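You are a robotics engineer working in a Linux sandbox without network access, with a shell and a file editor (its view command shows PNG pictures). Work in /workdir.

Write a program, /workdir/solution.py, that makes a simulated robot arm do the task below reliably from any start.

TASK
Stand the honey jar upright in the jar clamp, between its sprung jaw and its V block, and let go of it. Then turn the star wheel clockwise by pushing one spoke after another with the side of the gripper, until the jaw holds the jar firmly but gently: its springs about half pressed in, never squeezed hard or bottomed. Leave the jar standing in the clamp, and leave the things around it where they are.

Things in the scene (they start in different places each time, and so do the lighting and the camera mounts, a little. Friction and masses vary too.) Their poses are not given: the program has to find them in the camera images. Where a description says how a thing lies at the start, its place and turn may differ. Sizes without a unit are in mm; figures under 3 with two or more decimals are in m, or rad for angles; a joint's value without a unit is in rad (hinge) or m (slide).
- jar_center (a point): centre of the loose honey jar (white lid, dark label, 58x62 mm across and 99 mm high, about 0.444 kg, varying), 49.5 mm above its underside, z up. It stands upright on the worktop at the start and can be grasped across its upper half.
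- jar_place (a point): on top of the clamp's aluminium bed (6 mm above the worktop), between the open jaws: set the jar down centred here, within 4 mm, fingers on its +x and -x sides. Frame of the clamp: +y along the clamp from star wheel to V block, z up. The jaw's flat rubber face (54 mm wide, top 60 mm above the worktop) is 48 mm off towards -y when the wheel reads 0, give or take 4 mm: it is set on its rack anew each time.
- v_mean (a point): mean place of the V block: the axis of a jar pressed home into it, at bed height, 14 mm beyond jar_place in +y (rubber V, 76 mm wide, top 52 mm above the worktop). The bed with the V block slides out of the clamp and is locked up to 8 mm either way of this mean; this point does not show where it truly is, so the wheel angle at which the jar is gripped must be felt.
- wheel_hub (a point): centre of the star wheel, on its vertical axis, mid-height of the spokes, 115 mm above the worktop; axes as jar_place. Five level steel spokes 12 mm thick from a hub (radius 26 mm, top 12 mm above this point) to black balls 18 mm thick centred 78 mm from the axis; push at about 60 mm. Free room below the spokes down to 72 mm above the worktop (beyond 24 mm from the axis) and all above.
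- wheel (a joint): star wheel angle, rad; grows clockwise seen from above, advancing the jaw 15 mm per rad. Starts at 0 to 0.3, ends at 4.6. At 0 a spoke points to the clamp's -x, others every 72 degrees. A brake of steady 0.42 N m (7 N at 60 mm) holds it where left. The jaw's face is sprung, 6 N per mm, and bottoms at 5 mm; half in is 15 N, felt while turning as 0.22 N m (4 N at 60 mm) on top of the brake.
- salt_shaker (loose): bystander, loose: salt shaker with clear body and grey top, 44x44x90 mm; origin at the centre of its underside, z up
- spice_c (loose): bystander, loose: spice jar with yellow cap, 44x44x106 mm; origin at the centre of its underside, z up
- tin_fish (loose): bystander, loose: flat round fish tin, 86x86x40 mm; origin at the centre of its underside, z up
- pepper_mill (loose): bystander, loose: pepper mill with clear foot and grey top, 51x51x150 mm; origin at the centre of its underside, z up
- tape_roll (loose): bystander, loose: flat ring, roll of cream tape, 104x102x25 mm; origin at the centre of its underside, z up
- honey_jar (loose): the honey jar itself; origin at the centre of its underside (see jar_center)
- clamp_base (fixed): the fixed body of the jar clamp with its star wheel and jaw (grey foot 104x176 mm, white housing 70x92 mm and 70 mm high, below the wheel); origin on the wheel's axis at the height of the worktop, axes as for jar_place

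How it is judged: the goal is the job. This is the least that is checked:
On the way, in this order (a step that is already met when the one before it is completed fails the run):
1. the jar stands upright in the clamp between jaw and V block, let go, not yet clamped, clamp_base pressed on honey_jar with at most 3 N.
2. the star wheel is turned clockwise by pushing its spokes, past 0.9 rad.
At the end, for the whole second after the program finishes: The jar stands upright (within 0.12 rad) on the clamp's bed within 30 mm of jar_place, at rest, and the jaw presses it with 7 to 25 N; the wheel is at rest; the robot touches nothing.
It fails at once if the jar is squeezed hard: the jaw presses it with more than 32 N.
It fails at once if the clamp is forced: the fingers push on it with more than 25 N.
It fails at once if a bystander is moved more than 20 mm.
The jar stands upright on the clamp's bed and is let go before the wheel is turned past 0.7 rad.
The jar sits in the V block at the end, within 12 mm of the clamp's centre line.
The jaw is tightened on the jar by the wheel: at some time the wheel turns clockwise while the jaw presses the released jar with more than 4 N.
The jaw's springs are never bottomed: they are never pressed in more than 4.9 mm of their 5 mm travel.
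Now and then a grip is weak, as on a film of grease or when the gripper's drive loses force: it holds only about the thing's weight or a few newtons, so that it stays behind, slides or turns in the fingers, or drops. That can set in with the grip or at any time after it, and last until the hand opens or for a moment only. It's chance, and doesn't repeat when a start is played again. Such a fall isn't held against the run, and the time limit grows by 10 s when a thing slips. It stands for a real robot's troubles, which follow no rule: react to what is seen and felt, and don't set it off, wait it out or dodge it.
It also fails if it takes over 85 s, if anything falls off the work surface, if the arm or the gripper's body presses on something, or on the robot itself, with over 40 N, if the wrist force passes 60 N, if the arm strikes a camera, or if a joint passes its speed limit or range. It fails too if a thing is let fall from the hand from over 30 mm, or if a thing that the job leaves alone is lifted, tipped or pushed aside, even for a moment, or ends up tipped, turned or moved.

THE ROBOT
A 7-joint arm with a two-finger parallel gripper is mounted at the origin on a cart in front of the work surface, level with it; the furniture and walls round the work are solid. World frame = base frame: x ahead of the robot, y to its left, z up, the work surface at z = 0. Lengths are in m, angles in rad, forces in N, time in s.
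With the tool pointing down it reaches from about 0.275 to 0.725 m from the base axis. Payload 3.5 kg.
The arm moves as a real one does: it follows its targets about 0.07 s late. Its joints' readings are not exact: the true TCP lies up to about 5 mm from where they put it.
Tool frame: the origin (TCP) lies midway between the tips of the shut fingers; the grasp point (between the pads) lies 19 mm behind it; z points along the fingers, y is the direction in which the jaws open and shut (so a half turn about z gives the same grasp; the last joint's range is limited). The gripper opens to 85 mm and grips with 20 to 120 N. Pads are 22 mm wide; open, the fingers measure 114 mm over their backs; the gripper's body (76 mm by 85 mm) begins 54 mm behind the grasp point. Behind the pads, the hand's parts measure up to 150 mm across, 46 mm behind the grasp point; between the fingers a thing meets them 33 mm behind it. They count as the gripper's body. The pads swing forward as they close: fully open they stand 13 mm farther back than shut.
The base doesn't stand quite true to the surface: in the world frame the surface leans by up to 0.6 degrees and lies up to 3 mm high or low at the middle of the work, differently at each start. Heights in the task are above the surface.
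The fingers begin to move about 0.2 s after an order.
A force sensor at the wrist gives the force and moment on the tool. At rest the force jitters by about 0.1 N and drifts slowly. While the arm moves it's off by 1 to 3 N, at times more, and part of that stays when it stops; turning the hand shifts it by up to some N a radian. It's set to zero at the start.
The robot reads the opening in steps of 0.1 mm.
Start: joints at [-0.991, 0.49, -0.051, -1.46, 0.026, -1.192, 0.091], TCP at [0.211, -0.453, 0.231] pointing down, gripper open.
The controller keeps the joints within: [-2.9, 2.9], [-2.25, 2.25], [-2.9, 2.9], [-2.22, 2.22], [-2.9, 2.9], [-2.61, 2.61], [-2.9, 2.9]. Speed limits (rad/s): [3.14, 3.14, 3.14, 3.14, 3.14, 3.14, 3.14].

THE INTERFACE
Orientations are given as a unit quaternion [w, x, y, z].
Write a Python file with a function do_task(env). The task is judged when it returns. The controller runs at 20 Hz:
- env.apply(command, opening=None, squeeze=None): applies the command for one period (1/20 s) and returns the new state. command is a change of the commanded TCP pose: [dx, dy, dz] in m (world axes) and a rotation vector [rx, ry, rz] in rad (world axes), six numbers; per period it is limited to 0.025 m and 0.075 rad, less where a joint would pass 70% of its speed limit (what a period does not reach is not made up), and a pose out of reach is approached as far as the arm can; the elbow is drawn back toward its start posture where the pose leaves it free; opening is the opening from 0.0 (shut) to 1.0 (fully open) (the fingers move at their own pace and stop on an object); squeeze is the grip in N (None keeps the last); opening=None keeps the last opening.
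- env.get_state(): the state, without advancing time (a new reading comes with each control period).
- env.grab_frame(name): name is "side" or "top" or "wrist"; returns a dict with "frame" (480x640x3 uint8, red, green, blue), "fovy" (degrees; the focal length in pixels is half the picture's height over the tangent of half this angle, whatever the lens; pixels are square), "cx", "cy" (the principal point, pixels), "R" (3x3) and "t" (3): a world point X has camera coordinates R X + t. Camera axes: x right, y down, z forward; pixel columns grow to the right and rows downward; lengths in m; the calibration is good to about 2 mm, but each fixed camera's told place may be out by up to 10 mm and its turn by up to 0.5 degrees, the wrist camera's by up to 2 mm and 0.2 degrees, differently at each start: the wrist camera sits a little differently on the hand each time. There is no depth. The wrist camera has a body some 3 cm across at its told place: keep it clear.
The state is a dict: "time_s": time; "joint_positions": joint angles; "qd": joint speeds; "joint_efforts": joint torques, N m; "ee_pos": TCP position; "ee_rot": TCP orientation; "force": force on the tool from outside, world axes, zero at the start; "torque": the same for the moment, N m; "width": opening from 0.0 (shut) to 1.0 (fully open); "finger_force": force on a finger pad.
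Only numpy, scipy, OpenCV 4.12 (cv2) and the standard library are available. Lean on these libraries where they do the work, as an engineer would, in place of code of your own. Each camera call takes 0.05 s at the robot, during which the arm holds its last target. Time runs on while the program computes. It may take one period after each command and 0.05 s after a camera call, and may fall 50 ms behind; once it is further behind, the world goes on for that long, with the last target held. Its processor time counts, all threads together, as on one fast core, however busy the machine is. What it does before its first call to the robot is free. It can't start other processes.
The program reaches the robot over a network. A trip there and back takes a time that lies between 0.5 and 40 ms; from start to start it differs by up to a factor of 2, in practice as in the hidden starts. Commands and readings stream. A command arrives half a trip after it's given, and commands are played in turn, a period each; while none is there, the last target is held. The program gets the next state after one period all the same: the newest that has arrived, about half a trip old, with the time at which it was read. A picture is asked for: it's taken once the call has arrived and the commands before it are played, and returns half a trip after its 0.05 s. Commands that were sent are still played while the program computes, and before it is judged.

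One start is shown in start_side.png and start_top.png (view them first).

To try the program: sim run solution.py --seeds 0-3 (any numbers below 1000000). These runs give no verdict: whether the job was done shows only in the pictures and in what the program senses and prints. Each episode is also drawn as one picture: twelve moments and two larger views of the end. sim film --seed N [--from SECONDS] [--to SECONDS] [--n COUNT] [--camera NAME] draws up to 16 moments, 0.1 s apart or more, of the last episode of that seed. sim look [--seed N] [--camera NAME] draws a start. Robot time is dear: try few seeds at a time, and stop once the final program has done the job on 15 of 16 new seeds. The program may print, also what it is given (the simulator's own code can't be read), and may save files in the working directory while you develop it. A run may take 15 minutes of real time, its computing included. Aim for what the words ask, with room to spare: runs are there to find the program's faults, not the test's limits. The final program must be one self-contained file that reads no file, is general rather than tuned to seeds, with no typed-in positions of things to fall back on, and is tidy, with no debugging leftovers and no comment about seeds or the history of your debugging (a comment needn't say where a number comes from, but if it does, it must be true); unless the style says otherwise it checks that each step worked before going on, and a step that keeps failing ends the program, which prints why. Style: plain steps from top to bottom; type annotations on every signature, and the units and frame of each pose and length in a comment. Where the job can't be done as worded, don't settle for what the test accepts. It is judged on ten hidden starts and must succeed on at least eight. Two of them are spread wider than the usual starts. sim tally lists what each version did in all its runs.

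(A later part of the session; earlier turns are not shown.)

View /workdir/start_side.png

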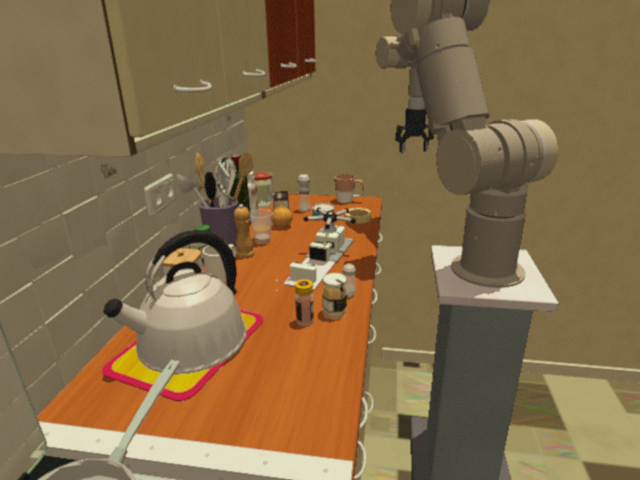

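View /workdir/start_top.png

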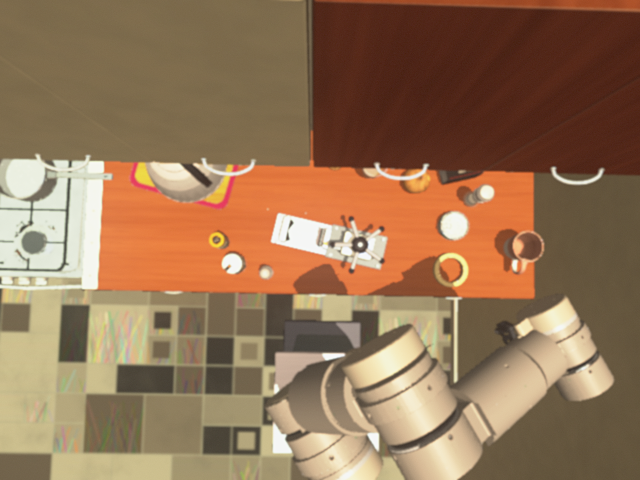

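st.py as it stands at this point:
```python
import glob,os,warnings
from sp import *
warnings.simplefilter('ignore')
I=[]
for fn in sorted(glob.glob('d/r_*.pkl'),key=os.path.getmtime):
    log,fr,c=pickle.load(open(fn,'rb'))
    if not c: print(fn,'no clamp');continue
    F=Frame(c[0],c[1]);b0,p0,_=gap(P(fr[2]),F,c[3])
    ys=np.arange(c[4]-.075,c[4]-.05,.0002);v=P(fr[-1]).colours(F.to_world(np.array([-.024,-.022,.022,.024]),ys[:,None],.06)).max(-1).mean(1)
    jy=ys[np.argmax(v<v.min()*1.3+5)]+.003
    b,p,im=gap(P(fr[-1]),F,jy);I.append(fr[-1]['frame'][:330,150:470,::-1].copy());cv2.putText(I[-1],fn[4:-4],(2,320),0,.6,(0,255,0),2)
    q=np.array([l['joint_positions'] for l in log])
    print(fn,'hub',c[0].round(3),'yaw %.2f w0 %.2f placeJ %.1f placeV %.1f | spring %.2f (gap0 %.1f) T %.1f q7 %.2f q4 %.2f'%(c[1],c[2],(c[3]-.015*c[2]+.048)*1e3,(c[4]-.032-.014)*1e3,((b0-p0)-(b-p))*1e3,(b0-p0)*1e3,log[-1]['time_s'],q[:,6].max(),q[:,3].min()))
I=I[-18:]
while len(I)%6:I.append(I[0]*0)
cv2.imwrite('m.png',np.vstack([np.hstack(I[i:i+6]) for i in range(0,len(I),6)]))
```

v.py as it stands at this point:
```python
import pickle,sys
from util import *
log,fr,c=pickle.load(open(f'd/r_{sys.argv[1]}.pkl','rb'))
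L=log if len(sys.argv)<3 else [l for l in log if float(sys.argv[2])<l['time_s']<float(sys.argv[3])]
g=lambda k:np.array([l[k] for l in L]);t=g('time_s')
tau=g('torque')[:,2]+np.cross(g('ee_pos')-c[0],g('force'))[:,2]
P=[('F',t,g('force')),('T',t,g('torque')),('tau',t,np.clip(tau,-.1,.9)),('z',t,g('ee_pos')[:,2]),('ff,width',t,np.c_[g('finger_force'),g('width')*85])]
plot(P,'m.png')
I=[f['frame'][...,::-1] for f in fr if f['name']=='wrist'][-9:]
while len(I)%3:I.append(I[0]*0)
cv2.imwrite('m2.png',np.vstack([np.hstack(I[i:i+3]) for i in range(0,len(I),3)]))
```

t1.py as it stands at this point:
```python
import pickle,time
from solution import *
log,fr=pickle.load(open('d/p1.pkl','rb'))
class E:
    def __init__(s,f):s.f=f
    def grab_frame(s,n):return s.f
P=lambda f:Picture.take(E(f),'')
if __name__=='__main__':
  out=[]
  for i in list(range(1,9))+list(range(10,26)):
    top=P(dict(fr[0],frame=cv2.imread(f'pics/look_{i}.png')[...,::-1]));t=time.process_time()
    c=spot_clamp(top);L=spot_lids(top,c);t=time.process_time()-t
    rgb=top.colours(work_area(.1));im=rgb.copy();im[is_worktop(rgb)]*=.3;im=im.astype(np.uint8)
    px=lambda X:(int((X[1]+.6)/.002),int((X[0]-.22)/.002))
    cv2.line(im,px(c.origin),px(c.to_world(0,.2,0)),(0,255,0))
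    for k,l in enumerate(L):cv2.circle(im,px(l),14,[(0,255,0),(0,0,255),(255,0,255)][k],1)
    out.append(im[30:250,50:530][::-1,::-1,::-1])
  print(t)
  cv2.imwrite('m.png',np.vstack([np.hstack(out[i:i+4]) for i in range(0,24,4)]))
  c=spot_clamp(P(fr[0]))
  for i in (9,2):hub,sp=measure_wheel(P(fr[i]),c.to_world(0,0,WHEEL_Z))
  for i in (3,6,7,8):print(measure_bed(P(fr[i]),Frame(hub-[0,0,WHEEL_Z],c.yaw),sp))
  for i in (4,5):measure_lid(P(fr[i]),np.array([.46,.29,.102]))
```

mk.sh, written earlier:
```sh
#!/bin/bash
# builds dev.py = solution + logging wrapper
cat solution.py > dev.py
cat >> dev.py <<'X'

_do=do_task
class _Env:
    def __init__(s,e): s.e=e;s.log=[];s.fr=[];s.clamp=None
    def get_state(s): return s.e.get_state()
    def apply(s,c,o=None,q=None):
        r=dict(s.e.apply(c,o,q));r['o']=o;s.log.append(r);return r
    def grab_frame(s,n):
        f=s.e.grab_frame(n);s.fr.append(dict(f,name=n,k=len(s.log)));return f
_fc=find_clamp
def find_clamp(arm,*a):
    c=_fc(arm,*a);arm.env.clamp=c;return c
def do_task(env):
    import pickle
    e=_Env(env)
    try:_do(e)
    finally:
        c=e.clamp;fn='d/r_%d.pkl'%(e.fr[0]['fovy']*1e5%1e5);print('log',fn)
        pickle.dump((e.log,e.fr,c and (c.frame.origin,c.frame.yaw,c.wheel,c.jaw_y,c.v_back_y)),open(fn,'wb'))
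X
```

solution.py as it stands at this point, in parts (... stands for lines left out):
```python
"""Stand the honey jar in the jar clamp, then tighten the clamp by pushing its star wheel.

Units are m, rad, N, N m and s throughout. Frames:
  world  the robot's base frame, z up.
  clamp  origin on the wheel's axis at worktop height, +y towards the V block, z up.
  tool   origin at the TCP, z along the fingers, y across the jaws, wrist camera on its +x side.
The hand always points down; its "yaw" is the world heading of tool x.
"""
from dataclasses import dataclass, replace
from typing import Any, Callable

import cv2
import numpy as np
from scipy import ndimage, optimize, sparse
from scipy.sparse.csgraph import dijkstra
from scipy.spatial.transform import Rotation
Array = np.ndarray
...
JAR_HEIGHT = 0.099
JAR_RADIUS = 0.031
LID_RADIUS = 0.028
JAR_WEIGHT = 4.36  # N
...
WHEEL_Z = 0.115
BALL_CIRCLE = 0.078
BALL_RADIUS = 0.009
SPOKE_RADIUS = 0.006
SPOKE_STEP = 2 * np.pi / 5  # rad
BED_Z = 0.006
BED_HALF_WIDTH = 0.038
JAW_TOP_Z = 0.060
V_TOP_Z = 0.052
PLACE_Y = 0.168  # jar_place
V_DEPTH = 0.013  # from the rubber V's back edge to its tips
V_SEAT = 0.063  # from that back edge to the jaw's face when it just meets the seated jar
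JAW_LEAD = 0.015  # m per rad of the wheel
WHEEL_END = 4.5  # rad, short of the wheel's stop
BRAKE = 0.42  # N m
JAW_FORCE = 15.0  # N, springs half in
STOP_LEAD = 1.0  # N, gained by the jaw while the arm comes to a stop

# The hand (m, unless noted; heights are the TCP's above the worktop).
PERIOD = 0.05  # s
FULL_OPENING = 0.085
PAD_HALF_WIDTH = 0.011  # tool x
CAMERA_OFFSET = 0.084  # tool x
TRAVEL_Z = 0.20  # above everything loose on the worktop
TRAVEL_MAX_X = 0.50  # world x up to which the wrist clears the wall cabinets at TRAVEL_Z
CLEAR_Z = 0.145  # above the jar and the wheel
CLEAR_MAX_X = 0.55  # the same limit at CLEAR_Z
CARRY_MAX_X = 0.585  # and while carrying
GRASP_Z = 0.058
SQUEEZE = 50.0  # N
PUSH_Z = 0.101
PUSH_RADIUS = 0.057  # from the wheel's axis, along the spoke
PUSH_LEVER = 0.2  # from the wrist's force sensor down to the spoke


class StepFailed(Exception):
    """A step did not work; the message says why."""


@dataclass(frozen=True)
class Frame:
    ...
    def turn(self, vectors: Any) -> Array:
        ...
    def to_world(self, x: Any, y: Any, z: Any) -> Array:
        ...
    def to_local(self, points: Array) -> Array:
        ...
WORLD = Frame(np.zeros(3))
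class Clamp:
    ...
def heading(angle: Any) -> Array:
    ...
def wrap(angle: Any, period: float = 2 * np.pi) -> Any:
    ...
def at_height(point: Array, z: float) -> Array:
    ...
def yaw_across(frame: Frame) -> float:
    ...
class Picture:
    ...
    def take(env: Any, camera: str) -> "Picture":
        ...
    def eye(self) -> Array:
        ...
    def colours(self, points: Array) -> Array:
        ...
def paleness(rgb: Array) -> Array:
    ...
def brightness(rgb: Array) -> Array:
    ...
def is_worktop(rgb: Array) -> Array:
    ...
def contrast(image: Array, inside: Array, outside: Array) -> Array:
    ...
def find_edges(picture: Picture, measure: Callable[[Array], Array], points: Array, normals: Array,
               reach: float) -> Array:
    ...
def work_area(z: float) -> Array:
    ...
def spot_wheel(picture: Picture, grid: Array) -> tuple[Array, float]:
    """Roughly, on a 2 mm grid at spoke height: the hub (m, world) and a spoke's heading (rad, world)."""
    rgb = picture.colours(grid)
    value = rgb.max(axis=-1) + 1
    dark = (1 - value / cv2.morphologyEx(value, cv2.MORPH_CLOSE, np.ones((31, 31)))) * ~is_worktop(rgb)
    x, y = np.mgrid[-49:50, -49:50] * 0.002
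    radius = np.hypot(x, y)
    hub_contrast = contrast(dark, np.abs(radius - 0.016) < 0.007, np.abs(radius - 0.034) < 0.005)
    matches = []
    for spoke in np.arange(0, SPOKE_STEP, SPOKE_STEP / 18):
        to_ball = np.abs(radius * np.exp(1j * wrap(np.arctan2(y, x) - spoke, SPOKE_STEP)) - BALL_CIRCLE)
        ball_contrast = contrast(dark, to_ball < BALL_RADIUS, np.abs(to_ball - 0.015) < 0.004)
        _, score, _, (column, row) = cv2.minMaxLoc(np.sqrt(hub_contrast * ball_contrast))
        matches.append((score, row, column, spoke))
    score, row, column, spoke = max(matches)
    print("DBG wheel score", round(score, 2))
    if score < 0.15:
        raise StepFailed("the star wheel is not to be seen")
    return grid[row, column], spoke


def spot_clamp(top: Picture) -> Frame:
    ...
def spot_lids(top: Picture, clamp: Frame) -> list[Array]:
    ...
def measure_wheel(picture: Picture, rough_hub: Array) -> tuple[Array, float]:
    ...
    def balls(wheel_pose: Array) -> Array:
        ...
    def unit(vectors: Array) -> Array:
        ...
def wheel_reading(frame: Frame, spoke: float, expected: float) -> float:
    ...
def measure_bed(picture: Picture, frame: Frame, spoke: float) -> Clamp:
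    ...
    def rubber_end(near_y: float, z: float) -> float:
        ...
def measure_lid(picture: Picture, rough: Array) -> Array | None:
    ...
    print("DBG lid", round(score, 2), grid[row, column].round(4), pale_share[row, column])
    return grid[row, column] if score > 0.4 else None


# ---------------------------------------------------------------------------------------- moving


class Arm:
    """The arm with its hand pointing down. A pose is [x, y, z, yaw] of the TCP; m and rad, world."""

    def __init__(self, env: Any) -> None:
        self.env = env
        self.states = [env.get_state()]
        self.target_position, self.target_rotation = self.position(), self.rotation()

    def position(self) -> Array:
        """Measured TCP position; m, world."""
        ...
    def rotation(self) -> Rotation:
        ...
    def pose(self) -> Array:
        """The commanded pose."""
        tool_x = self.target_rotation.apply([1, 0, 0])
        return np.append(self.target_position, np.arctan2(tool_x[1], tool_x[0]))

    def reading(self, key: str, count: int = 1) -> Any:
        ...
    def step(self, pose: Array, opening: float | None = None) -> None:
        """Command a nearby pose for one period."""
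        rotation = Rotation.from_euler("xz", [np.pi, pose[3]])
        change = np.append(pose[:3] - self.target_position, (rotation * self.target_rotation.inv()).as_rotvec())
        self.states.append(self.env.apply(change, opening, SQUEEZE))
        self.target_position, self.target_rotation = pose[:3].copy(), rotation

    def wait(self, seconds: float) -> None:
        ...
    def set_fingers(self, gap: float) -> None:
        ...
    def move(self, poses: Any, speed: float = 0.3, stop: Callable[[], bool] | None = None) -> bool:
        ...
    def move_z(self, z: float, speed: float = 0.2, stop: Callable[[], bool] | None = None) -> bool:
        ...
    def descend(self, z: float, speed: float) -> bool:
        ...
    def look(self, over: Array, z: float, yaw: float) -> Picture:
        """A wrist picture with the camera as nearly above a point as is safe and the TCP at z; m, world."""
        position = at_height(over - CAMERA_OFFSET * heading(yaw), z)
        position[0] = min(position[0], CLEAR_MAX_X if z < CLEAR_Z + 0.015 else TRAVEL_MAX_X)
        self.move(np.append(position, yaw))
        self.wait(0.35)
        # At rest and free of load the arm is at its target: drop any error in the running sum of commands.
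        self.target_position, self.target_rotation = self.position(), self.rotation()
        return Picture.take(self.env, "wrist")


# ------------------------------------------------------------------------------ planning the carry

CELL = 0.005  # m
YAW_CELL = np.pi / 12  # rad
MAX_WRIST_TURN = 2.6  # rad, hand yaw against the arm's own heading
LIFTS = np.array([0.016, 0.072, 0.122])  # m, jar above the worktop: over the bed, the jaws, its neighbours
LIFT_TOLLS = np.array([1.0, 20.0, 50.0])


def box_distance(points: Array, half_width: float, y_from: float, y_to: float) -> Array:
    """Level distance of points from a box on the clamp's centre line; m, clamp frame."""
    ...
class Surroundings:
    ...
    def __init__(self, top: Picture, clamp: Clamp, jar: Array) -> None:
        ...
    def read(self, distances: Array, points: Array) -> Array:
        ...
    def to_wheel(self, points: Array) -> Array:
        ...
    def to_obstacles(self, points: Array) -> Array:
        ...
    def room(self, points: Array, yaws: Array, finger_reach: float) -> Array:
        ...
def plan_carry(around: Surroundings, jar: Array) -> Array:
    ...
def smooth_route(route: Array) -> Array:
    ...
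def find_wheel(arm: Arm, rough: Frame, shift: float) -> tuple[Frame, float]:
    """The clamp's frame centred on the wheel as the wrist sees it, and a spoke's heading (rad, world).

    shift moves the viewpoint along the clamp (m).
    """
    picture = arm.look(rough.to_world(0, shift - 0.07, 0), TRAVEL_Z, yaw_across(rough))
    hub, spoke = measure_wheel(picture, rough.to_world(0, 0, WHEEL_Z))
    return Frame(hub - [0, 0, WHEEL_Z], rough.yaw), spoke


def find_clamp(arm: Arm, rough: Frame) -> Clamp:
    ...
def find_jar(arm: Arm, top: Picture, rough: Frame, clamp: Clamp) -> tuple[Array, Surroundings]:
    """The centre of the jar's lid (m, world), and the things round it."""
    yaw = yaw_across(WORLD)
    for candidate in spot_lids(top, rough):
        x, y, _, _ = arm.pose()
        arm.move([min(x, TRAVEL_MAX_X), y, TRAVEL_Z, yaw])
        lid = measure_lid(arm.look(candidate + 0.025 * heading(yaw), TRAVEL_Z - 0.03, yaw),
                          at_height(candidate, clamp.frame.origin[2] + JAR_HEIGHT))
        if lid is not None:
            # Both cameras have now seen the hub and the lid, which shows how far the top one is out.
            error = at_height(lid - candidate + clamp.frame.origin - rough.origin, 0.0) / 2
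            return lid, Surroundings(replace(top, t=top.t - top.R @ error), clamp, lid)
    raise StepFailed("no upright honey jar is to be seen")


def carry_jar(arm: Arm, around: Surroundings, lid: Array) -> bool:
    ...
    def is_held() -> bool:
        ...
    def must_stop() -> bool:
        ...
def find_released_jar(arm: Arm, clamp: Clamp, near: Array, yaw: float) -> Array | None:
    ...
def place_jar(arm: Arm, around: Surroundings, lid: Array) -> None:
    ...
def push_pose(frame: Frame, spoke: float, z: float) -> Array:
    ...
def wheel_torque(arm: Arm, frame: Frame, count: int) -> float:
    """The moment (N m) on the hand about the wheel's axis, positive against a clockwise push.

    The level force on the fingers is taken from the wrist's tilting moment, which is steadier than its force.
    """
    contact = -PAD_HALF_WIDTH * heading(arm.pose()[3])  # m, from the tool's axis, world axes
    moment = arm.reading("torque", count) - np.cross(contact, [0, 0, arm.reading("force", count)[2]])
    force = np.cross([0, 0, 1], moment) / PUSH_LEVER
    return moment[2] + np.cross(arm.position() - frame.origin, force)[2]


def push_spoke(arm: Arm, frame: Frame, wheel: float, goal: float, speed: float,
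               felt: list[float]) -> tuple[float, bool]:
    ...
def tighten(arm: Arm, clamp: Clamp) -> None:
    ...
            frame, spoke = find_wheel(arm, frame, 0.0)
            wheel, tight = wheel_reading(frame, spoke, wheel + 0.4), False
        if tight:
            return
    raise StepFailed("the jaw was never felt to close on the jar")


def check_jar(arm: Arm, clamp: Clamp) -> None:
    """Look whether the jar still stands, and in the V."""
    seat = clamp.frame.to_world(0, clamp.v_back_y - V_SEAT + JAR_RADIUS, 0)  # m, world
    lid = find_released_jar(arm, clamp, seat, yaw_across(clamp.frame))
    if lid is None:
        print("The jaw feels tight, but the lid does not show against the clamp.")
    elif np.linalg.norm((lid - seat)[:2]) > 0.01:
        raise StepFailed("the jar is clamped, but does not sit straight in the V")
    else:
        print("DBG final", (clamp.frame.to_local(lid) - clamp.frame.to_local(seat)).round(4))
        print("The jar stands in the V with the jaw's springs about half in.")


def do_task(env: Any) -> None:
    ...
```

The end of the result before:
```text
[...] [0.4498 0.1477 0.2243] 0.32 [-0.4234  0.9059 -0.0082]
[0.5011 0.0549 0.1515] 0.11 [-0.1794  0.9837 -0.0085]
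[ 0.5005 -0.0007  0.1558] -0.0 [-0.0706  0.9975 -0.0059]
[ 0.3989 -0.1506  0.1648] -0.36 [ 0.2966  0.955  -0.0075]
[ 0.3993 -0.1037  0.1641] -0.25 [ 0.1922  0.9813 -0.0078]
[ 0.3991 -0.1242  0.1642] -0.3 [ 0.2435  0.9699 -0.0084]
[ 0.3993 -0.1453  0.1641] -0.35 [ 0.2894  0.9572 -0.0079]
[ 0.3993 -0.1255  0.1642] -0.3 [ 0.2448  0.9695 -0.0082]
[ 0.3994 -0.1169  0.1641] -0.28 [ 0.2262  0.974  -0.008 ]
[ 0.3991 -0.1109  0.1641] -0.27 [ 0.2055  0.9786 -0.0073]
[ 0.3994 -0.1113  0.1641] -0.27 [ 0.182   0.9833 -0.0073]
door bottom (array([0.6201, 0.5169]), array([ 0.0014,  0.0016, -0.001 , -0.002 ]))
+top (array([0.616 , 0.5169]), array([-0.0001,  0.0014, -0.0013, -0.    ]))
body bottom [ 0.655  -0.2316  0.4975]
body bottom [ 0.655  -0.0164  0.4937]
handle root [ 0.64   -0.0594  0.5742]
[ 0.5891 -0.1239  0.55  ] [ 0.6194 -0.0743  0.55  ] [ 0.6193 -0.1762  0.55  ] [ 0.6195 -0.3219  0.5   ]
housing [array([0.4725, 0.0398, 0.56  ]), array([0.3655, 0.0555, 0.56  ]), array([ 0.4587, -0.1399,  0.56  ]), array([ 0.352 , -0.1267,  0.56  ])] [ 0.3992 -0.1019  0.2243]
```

```bash
cd /workdir; python3 - <<'E'
s=open('solution.py').read()
def rep(a,b):
    global s
    assert s.count(a)==1,a
    s=s.replace(a,b)
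rep('''The hand always points down; its "yaw" is the world heading of tool x.''','''The hand points down, leaning a little near the wall cabinets; its "yaw" is the world heading of tool x.''')
rep("TRAVEL_MAX_X = 0.50  # world x up to which the wrist clears the wall cabinets at TRAVEL_Z\n","")
rep("CLEAR_MAX_X = 0.55  # the same limit at CLEAR_Z\nCARRY_MAX_X = 0.585  # and while carrying\n","")
rep("MAX_WRIST_TURN =","CARRY_MAX_X = 0.585  # m, world: keeps the forearm clear of the wall cabinets\nMAX_WRIST_TURN =")
rep("class Arm:",'''def cabinet_lean(position: Array) -> float:
    """The hand's lean (rad) that keeps the wrist clear of the wall cabinets at a TCP position (m, world).

    The wrist's housing lies across the arm, 0.361 m behind the TCP, and juts out 0.145 m to the left.
    """
    x, y, z = position
    housing_x = x + max(-0.145 * y, 0.04 * y) / np.hypot(x, y)
    allowed_x = np.interp(z, [0.078, 0.10, 0.145, 0.20], [0.61, 0.575, 0.543, 0.513])
    return np.arcsin(max(housing_x - allowed_x, 0) / 0.361)


class Arm:''')
rep('''        self.target_position, self.target_rotation = self.position(), self.rotation()

    def position''','''        self.target_position, self.target_rotation = self.position(), self.rotation()
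        self.yaw = self.target_rotation.as_euler("xyz")[2]

    def position''')
rep('''        tool_x = self.target_rotation.apply([1, 0, 0])
        return np.append(self.target_position, np.arctan2(tool_x[1], tool_x[0]))''','''        return np.append(self.target_position, self.yaw)''')
rep('from_euler("xz", [np.pi, pose[3]])','from_euler("xzy", [np.pi, pose[3], -cabinet_lean(pose[:3])])')
rep("self.target_rotation = pose[:3].copy(), rotation","self.target_rotation, self.yaw = pose[:3].copy(), rotation, pose[3]")
rep('''with the camera as nearly above a point as is safe and the TCP at z; m, world."""
        position = at_height(over - CAMERA_OFFSET * heading(yaw), z)
        position[0] = min(position[0], CLEAR_MAX_X if z < CLEAR_Z + 0.015 else TRAVEL_MAX_X)
        self.move(np.append(position, yaw))''','''with the camera about above a point and the TCP at z; m and rad, world."""
        self.move(np.append(at_height(over - CAMERA_OFFSET * heading(yaw), z), yaw))''')
rep('''        x, y, _, _ = arm.pose()
        arm.move([min(x, TRAVEL_MAX_X), y, TRAVEL_Z, yaw])
''','''        arm.move_z(TRAVEL_Z)
''')
rep("TRAVEL_Z - 0.03, yaw","TRAVEL_Z, yaw")
rep("TRAVEL_Z = 0.20 ","TRAVEL_Z = 0.18 ")
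a=s.index("    contact = -PAD_HALF");b=s.index("def check_jar")
s=s[:a]+'''    tool_x, _, tool_z = arm.rotation().as_matrix().T
    moment, thrust = arm.reading("torque", count), (arm.reading("force", count) @ tool_z) * tool_z
    force = thrust + np.cross(moment + np.cross(PAD_HALF_WIDTH * tool_x, thrust), tool_z) / PUSH_LEVER
    sensor = arm.position() - (PUSH_LEVER + WHEEL_Z - PUSH_Z) * tool_z  # m, world
    return moment[2] + np.cross(sensor - frame.origin, force)[2]


def push_spoke(arm: Arm, frame: Frame, wheel: float, seat: float, felt: list[float]) -> tuple[float, bool]:
    """Push one spoke along the robot's side of the wheel, stopping early once the jaw is tight.

    wheel is the wheel's angle now, seat about where the jar will meet the V (rad). felt gathers the
    torques (N m) met while turning; the first ones are the brake's alone.
    Returns the wheel angle reached and whether the jaw is tight.
    """
    behind = SPOKE_STEP * np.floor((wheel - frame.yaw + STROKE_HALF) / SPOKE_STEP)  # rad, this spoke's lag
    end = behind + frame.yaw + STROKE_HALF
    angle = wheel - 0.12  # rad: the wheel angle at which the spoke would lie against the fingers
    arm.set_fingers(0.0)
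    arm.move(push_pose(frame, angle - behind, CLEAR_Z))
    if not arm.descend(frame.origin[2] + PUSH_Z, 0.06):
        raise StepFailed("the fingers met something on the way down between the spokes")
    arm.wait(0.35)
    zero = wheel_torque(arm, frame, 5)
    jaw_force, pressing, tight, fault = 0.0, False, False, None
    while angle < end + 0.22 * pressing and not tight and fault is None:
        speed = 0.07 if pressing else 0.5 if wheel + 0.05 < angle < seat - 0.25 else 0.22  # rad/s
        angle += speed * PERIOD
        arm.step(push_pose(frame, angle - behind, PUSH_Z))
        torque = wheel_torque(arm, frame, 3) - zero
        arm.states[-1]["dbg"] = (angle, torque)  # DBG
        if torque > BRAKE / 2 and angle > wheel + 0.1:
            felt.append(torque)
        if len(felt) > 5:
            jaw_force = (torque - np.median(felt[:20])) / JAW_LEAD  # N
        pressing, tight = jaw_force > 4, jaw_force > JAW_FORCE - STOP_LEAD
        if torque > 2 * BRAKE or (tight and angle < seat - 0.3):
            fault = "the wheel is stuck"
        if torque < BRAKE / 4 and angle > wheel + 0.25:
            fault = "no spoke is felt"
    arm.move(push_pose(frame, angle - 0.1 - behind, PUSH_Z), 0.05)
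    arm.move_z(frame.origin[2] + CLEAR_Z)
    print("DBG stroke", round(angle, 3), round(jaw_force, 1), np.round(np.median(felt[:20]), 3))
    if fault is not None:
        raise StepFailed(fault)
    return angle, tight


def tighten(arm: Arm, clamp: Clamp) -> None:
    """Turn the wheel spoke by spoke until the jaw's springs are felt to be half in."""
    frame, wheel, felt, faults = clamp.frame, clamp.wheel, [], 0
    seat = wheel + (clamp.v_back_y - V_SEAT - clamp.jaw_y) / JAW_LEAD  # rad
    print("DBG seat", round(seat, 3))
    while wheel < seat + 0.8:
        try:
            wheel, tight = push_spoke(arm, frame, wheel, seat, felt)
            if tight:
                return
        except StepFailed as failure:
            faults += 1
            if faults == 3:
                raise
            print(f"Looking at the wheel again: {failure}.")
            arm.set_fingers(FULL_OPENING)
            frame, spoke = find_wheel(arm, frame, 0.0)
            wheel = wheel_reading(frame, spoke, wheel + 0.4)
    raise StepFailed("the jaw was never felt to close on the jar")


'''+s[b:]
rep("WHEEL_END = 4.5  # rad, short of the wheel's stop\n","")
rep("down to the spoke\n","down to the spoke\nSTROKE_HALF = 0.82  # rad either side of world -x within which a spoke is pushed\n")
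open('solution.py','w').write(s)
E
cat >> st.py <<'E'
PP=[]
for fn in sorted(glob.glob('d/r_*.pkl'),key=os.path.getmtime)[-8:]:
    log,fr,c=pickle.load(open(fn,'rb'));D=np.array([l['dbg'] for l in log if 'dbg' in l])
    if len(D):PP.append((fn,D[:,0],np.maximum(D[:,1],.35)))
plot(PP,'m2.png',W=1200,H=140)
E
./mk.sh; sim run dev.py --seeds 2,10,12,17,20,23 | grep -v -e 'wheel score' -e drawn; python3 st.py
```

View /workdir/m.png

View /workdir/m2.png

```text
seed 2: ran (39.47 s, 0.21 s of it while the program computed)
  peaks (forces smoothed over 0.04 s; joint_speed as a share of its limit): {'wrist_N': 13.72, 'joint_speed': 0.33}
  printed:
    DBG wheel fit [ 0.4842 -0.2495  0.1107  0.1214] 0.976
    DBG bed width 0.0749
    DBG lid 0.97 [0.5035 0.289  0.0947] 0.9454845
    DBG route 93 0.07 [ 0.504  0.289  0.07  -1.812]
    DBG lid 0.89 [ 0.5252 -0.0862  0.1007] 0.94772166
    DBG placed [  0.8 168.3 105. ] [  0.8 168.3  61.7]
    DBG seat 2.347
    DBG stroke 1.847 0.0 0.432
    DBG stroke 2.503 14.4 0.432
    DBG lid 0.88 [ 0.5262 -0.0731  0.1007] 0.94819266
    DBG final [-0.0013 -0.0029  0.105 ]
    The jar stands in the V with the jaw's springs about half in.
    log d/r_45544.pkl
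seed 10: ran (41.47 s, 0.2 s of it while the program computed)
  peaks (forces smoothed over 0.04 s; joint_speed as a share of its limit): {'wrist_N': 11.51, 'joint_speed': 0.31}
  printed:
    DBG wheel fit [ 0.5166 -0.206   0.1133  0.2315] 0.992
    DBG bed width 0.0738
    DBG lid 0.98 [0.4575 0.1935 0.0973] 0.9447781
    DBG route 65 0.072 [ 0.458  0.194  0.072 -1.79 ]
    DBG lid 0.77 [ 0.5529 -0.0442  0.1033] 0.9408925
    DBG placed [  0.3 165.9 105. ] [ -1.  169.2  61.3]
    DBG seat 1.847
    DBG stroke 0.609 0.0 0.422
    DBG stroke 1.868 -0.7 0.426
    DBG stroke 2.181 14.2 0.426
    DBG lid 0.77 [ 0.5564 -0.0348  0.1033] 0.9400683
    DBG final [0.0016 0.0019 0.105 ]
    The jar stands in the V with the jaw's springs about half in.
    log d/r_61116.pkl
seed 12: ran (46.09 s, 0.12 s of it while the program computed)
  peaks (forces smoothed over 0.04 s; joint_speed as a share of its limit): {'wrist_N': 14.03, 'joint_speed': 0.33}
  printed:
    DBG wheel fit [ 0.4668 -0.0731  0.1163  0.3692] 0.968
    DBG bed width 0.0778
    DBG lid 0.98 [0.4975 0.284  0.1003] 0.95431536
    DBG route 73 0.131 [ 0.498  0.284  0.075 -0.19 ]
    DBG lid 0.59 [0.4961 0.0921 0.1063] 0.95219594
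    DBG placed [ -2.4 167.7 105. ] [ -0.  168.7  66.5]
    DBG seat 2.013
    DBG stroke 0.65 0.4 0.41
    DBG stroke 1.891 1.4 0.41
    DBG stroke 2.377 14.1 0.41
    DBG lid 0.61 [0.4993 0.0981 0.1063] 0.950783
    DBG final [-0.0004 -0.0006  0.105 ]
    The jar stands in the V with the jaw's springs about half in.
    log d/r_7131.pkl
seed 17: ran (47.0 s, 0.18 s of it while the program computed)
  peaks (forces smoothed over 0.04 s; joint_speed as a share of its limit): {'wrist_N': 15.92, 'joint_speed': 0.31}
  printed:
    DBG wheel fit [ 0.515  -0.1167  0.1149  0.3432] 0.984
    DBG bed width 0.0756
    DBG lid 0.97 [0.4065 0.2855 0.0989] 0.94760394
    DBG route 114 0.13 [ 0.407  0.286  0.074 -1.656]
    DBG lid 0.77 [0.5287 0.0513 0.1049] 0.9445426
    DBG placed [ -0.7 168.6 105. ] [ -1.2 168.5  61.1]
    DBG seat 1.953
    DBG stroke 0.756 0.2 0.431
    DBG stroke 1.998 0.3 0.43
    DBG stroke 2.254 14.2 0.43
    DBG lid 0.78 [0.5307 0.0604 0.1049] 0.94324744
    DBG final [ 0.0006 -0.001   0.105 ]
    The jar stands in the V with the jaw's springs about half in.
    log d/r_91289.pkl
seed 20: ran (38.98 s, 0.21 s of it while the program computed)
  peaks (forces smoothed over 0.04 s; joint_speed as a share of its limit): {'wrist_N': 11.7, 'joint_speed': 0.31}
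  printed:
    DBG wheel fit [ 0.4295 -0.1781  0.1165  0.4531] 1.0
    DBG bed width 0.0757
    DBG lid 0.96 [0.465  0.2905 0.1005] 0.93159074
    DBG route 95 0.131 [ 0.465  0.291  0.075 -1.834]
    DBG lid 0.76 [ 0.4295 -0.01    0.1065] 0.94948786
    DBG placed [ -0.2 168.1 105. ] [  0.8 168.6  66.1]
    DBG seat 1.453
    DBG stroke 0.83 -0.8 0.415
    DBG stroke 1.854 14.2 0.415
    DBG lid 0.79 [ 0.4302 -0.0069  0.1065] 0.94948786
    DBG final [0.0005 0.     0.105 ]
    The jar stands in the V with the jaw's springs about half in.
    log d/r_65887.pkl
seed 23: ran (41.39 s, 0.18 s of it while the program computed)
  peaks (forces smoothed over 0.04 s; joint_speed as a share of its limit): {'wrist_N': 12.39, 'joint_speed': 0.35}
  printed:
    DBG wheel fit [ 0.5017 -0.0686  0.1184  0.1324] 0.976
    DBG bed width 0.075
    DBG lid 0.94 [0.494  0.277  0.1024] 0.9509008
    DBG route 66 0.133 [0.494 0.277 0.077 0.017]
    DBG lid 0.87 [0.5405 0.096  0.1084] 0.9424232
    DBG placed [ -2.2 169.1 105. ] [ -0.5 168.5  65.3]
    DBG seat 2.483
    DBG stroke 1.833 -3.2 0.421
    DBG stroke 2.762 14.0 0.421
    DBG lid 0.7 [0.5423 0.1109 0.1084] 0.94383615
    DBG final [-0.004  -0.0005  0.105 ]
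    The jar stands in the V with the jaw's springs about half in.
    log d/r_12336.pkl
6 run
d/r_89198.pkl hub [ 0.51  -0.114 -0.003] yaw 0.04 w0 0.27 placeJ 162.4 placeV 164.8 | spring 2.78 (gap0 19.4) T 39.0 q7 2.17 q4 -1.98
d/r_45544.pkl hub [ 0.484 -0.249 -0.004] yaw -0.24 w0 0.27 placeJ 166.0 placeV 170.2 | spring 2.73 (gap0 19.2) T 38.1 q7 2.45 q4 -1.95
d/r_61116.pkl hub [ 0.517 -0.206 -0.002] yaw -0.22 w0 0.18 placeJ 163.2 placeV 159.9 | spring 2.62 (gap0 19.1) T 40.1 q7 2.25 q4 -1.88
d/r_7131.pkl hub [ 0.467 -0.073  0.001] yaw -0.19 w0 0.07 placeJ 161.6 placeV 160.8 | spring 2.54 (gap0 19.2) T 44.7 q7 2.34 q4 -1.86
d/r_91289.pkl hub [ 0.515 -0.117 -0.   ] yaw -0.08 w0 0.20 placeJ 166.4 placeV 164.7 | spring 2.70 (gap0 19.3) T 45.6 q7 2.56 q4 -1.92
d/r_65887.pkl hub [ 0.43  -0.178  0.001] yaw -0.00 w0 0.17 placeJ 166.4 placeV 157.2 | spring 2.37 (gap0 19.0) T 37.6 q7 2.48 q4 -1.87
d/r_12336.pkl hub [ 0.502 -0.069  0.003] yaw -0.24 w0 0.25 placeJ 164.2 placeV 170.5 | spring 3.65 (gap0 19.6) T 40.0 q7 2.30 q4 -1.76
```

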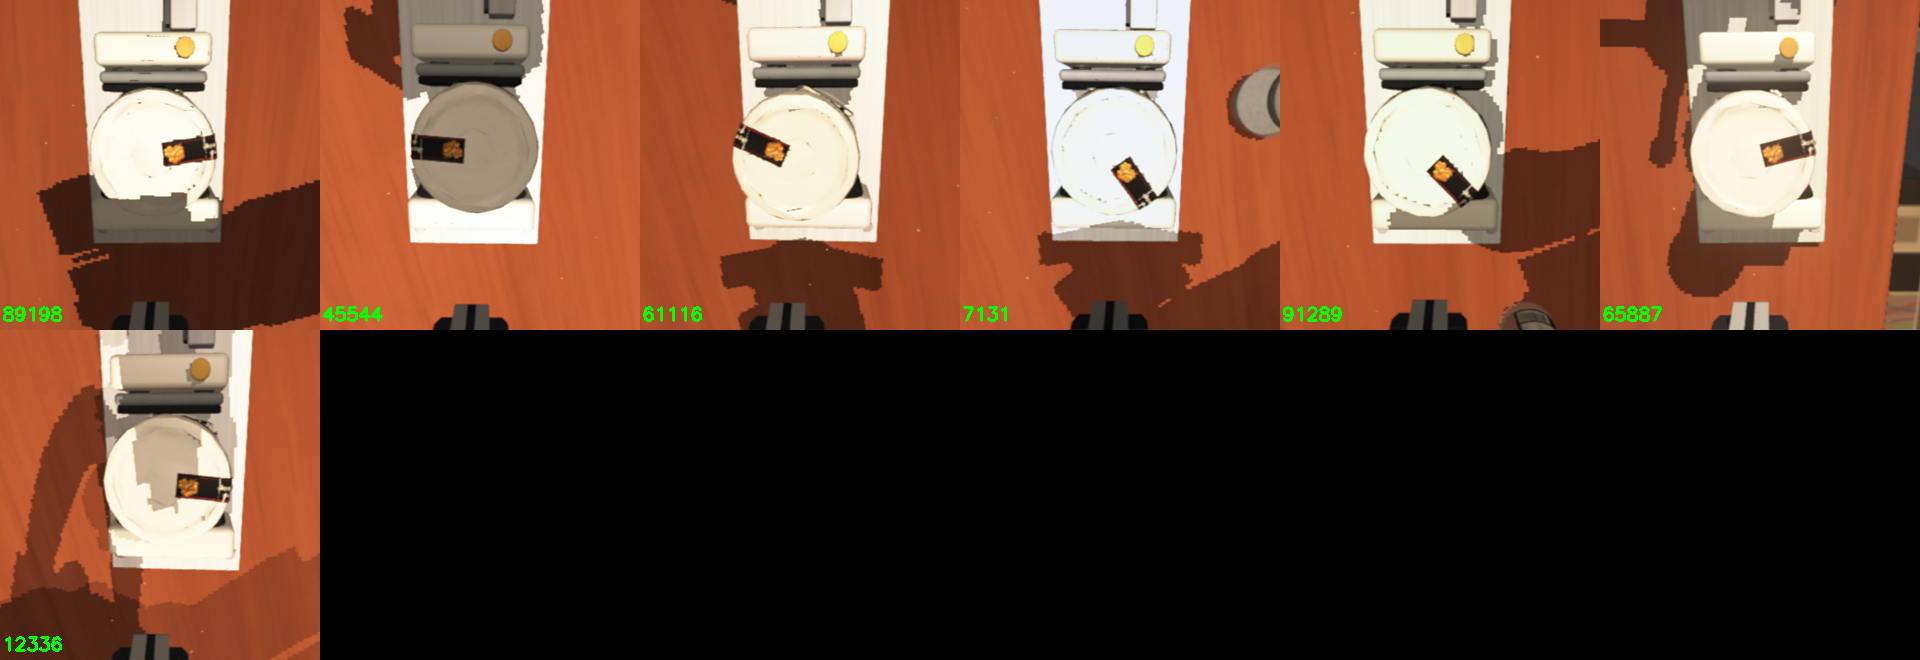

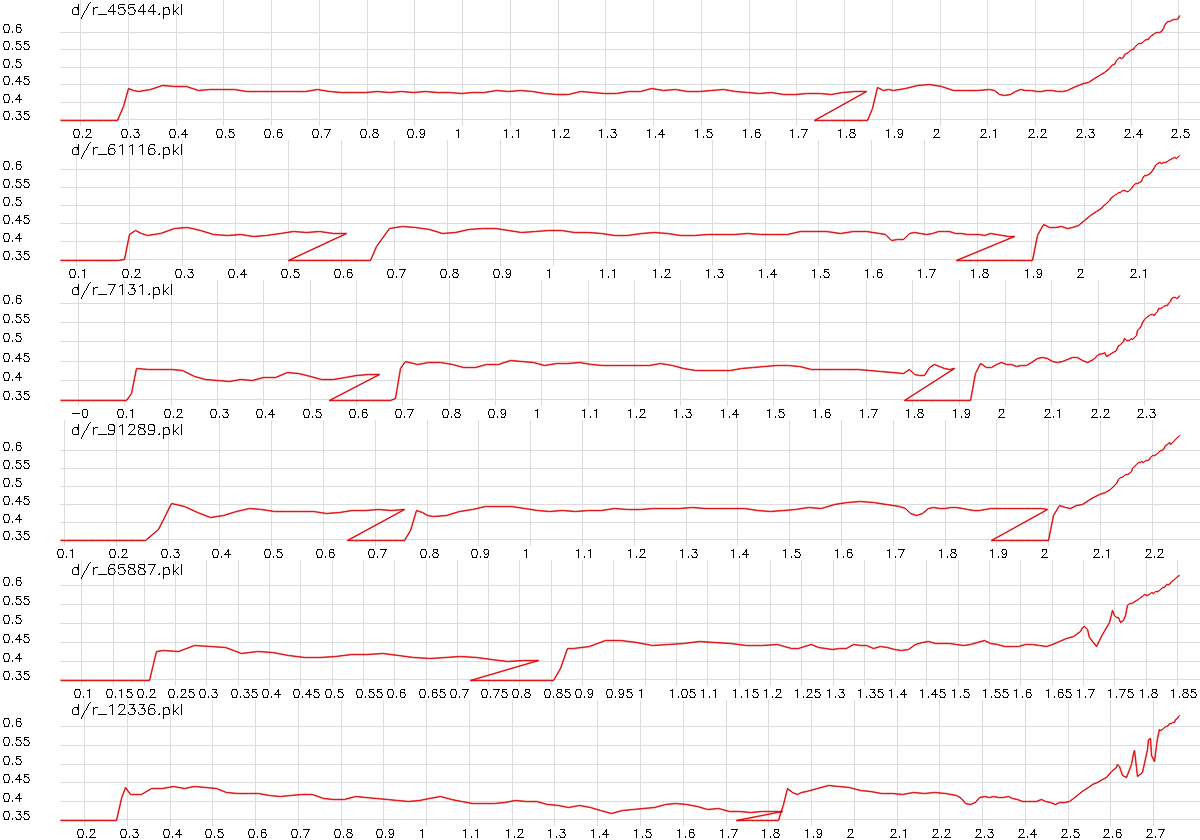

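```bash
cd /workdir; sed -i 's/^PLACE_Y = 0.168/PLACE_Y = 0.165/' solution.py; python3 v.py 12336 27 38; cp m.png m3.png; cat > t3.py <<'E'
from t1 import *
import glob,os
out=[]
for fn in sorted(glob.glob('d/r_*.pkl'),key=os.path.getmtime)[-12:]:
    log,fr,c=pickle.load(open(fn,'rb'));cl=Clamp(Frame(c[0],c[1]),*c[2:]);top=P(fr[0]);ro=spot_clamp(top);cand=spot_lids(top,ro)[0]
    lid=measure_lid(P(fr[3]),at_height(cand,c[0][2]+.099));err=at_height(lid-cand+c[0]-ro.origin,0)/2
    print(fn,((lid-cand)[:2]*1e3).round(1),((c[0]-ro.origin)[:2]*1e3).round(1),round(ro.yaw-c[1],3))
    top=replace(top,t=top.t-top.R@err);A=Surroundings(top,cl,lid);r=plan_carry(A,lid)
    im=top.colours(A.grid);im[A.to_things==0]*=[.3,.3,1];im[A.to_bulky==0]=[0,0,255];im[A.to_edge==0]*=.3;im=im.astype(np.uint8)
    px=lambda X:(int((X[1]+.6)/.002),int((X[0]-.22)/.002))
    for p in list(r[::12])+[r[-1]]:
        h=heading(p[3]+np.pi/2)[:2]*.06;cv2.line(im,px(p[:2]-h),px(p[:2]+h),(0,0,0));cv2.circle(im,px(p),15,(0,255,0) if p[2]<.05 else (0,255,255) if p[2]<.1 else (255,0,255))
    out.append(cv2.resize(im[30:250,210:530][::-1,::-1,::-1],None,fx=1.5,fy=1.5))
while len(out)%4:out.append(out[0]*0)
cv2.imwrite('m.png',np.vstack([np.hstack(out[i:i+4]) for i in range(0,len(out),4)]))
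E
python3 t3.py | grep -v DBG
```

View /workdir/m.png

View /workdir/m3.png

```text
d/r_89198.pkl [-1.  8.] [-1.7  4.3] -0.022
d/r_45544.pkl [-6.5 -3. ] [-9.8 -3.5] 0.02
d/r_61116.pkl [ 3.5 -4.5] [ 0.6 -8. ] -0.023
d/r_7131.pkl [ -0.5 -10. ] [ -1.2 -11.1] -0.052
d/r_91289.pkl [10.5 -6.5] [  9.  -10.7] 0.023
d/r_65887.pkl [3.  6.5] [-0.5  9.9] 0.019
d/r_12336.pkl [-2.  5.] [-2.3  3.4] 0.003
```

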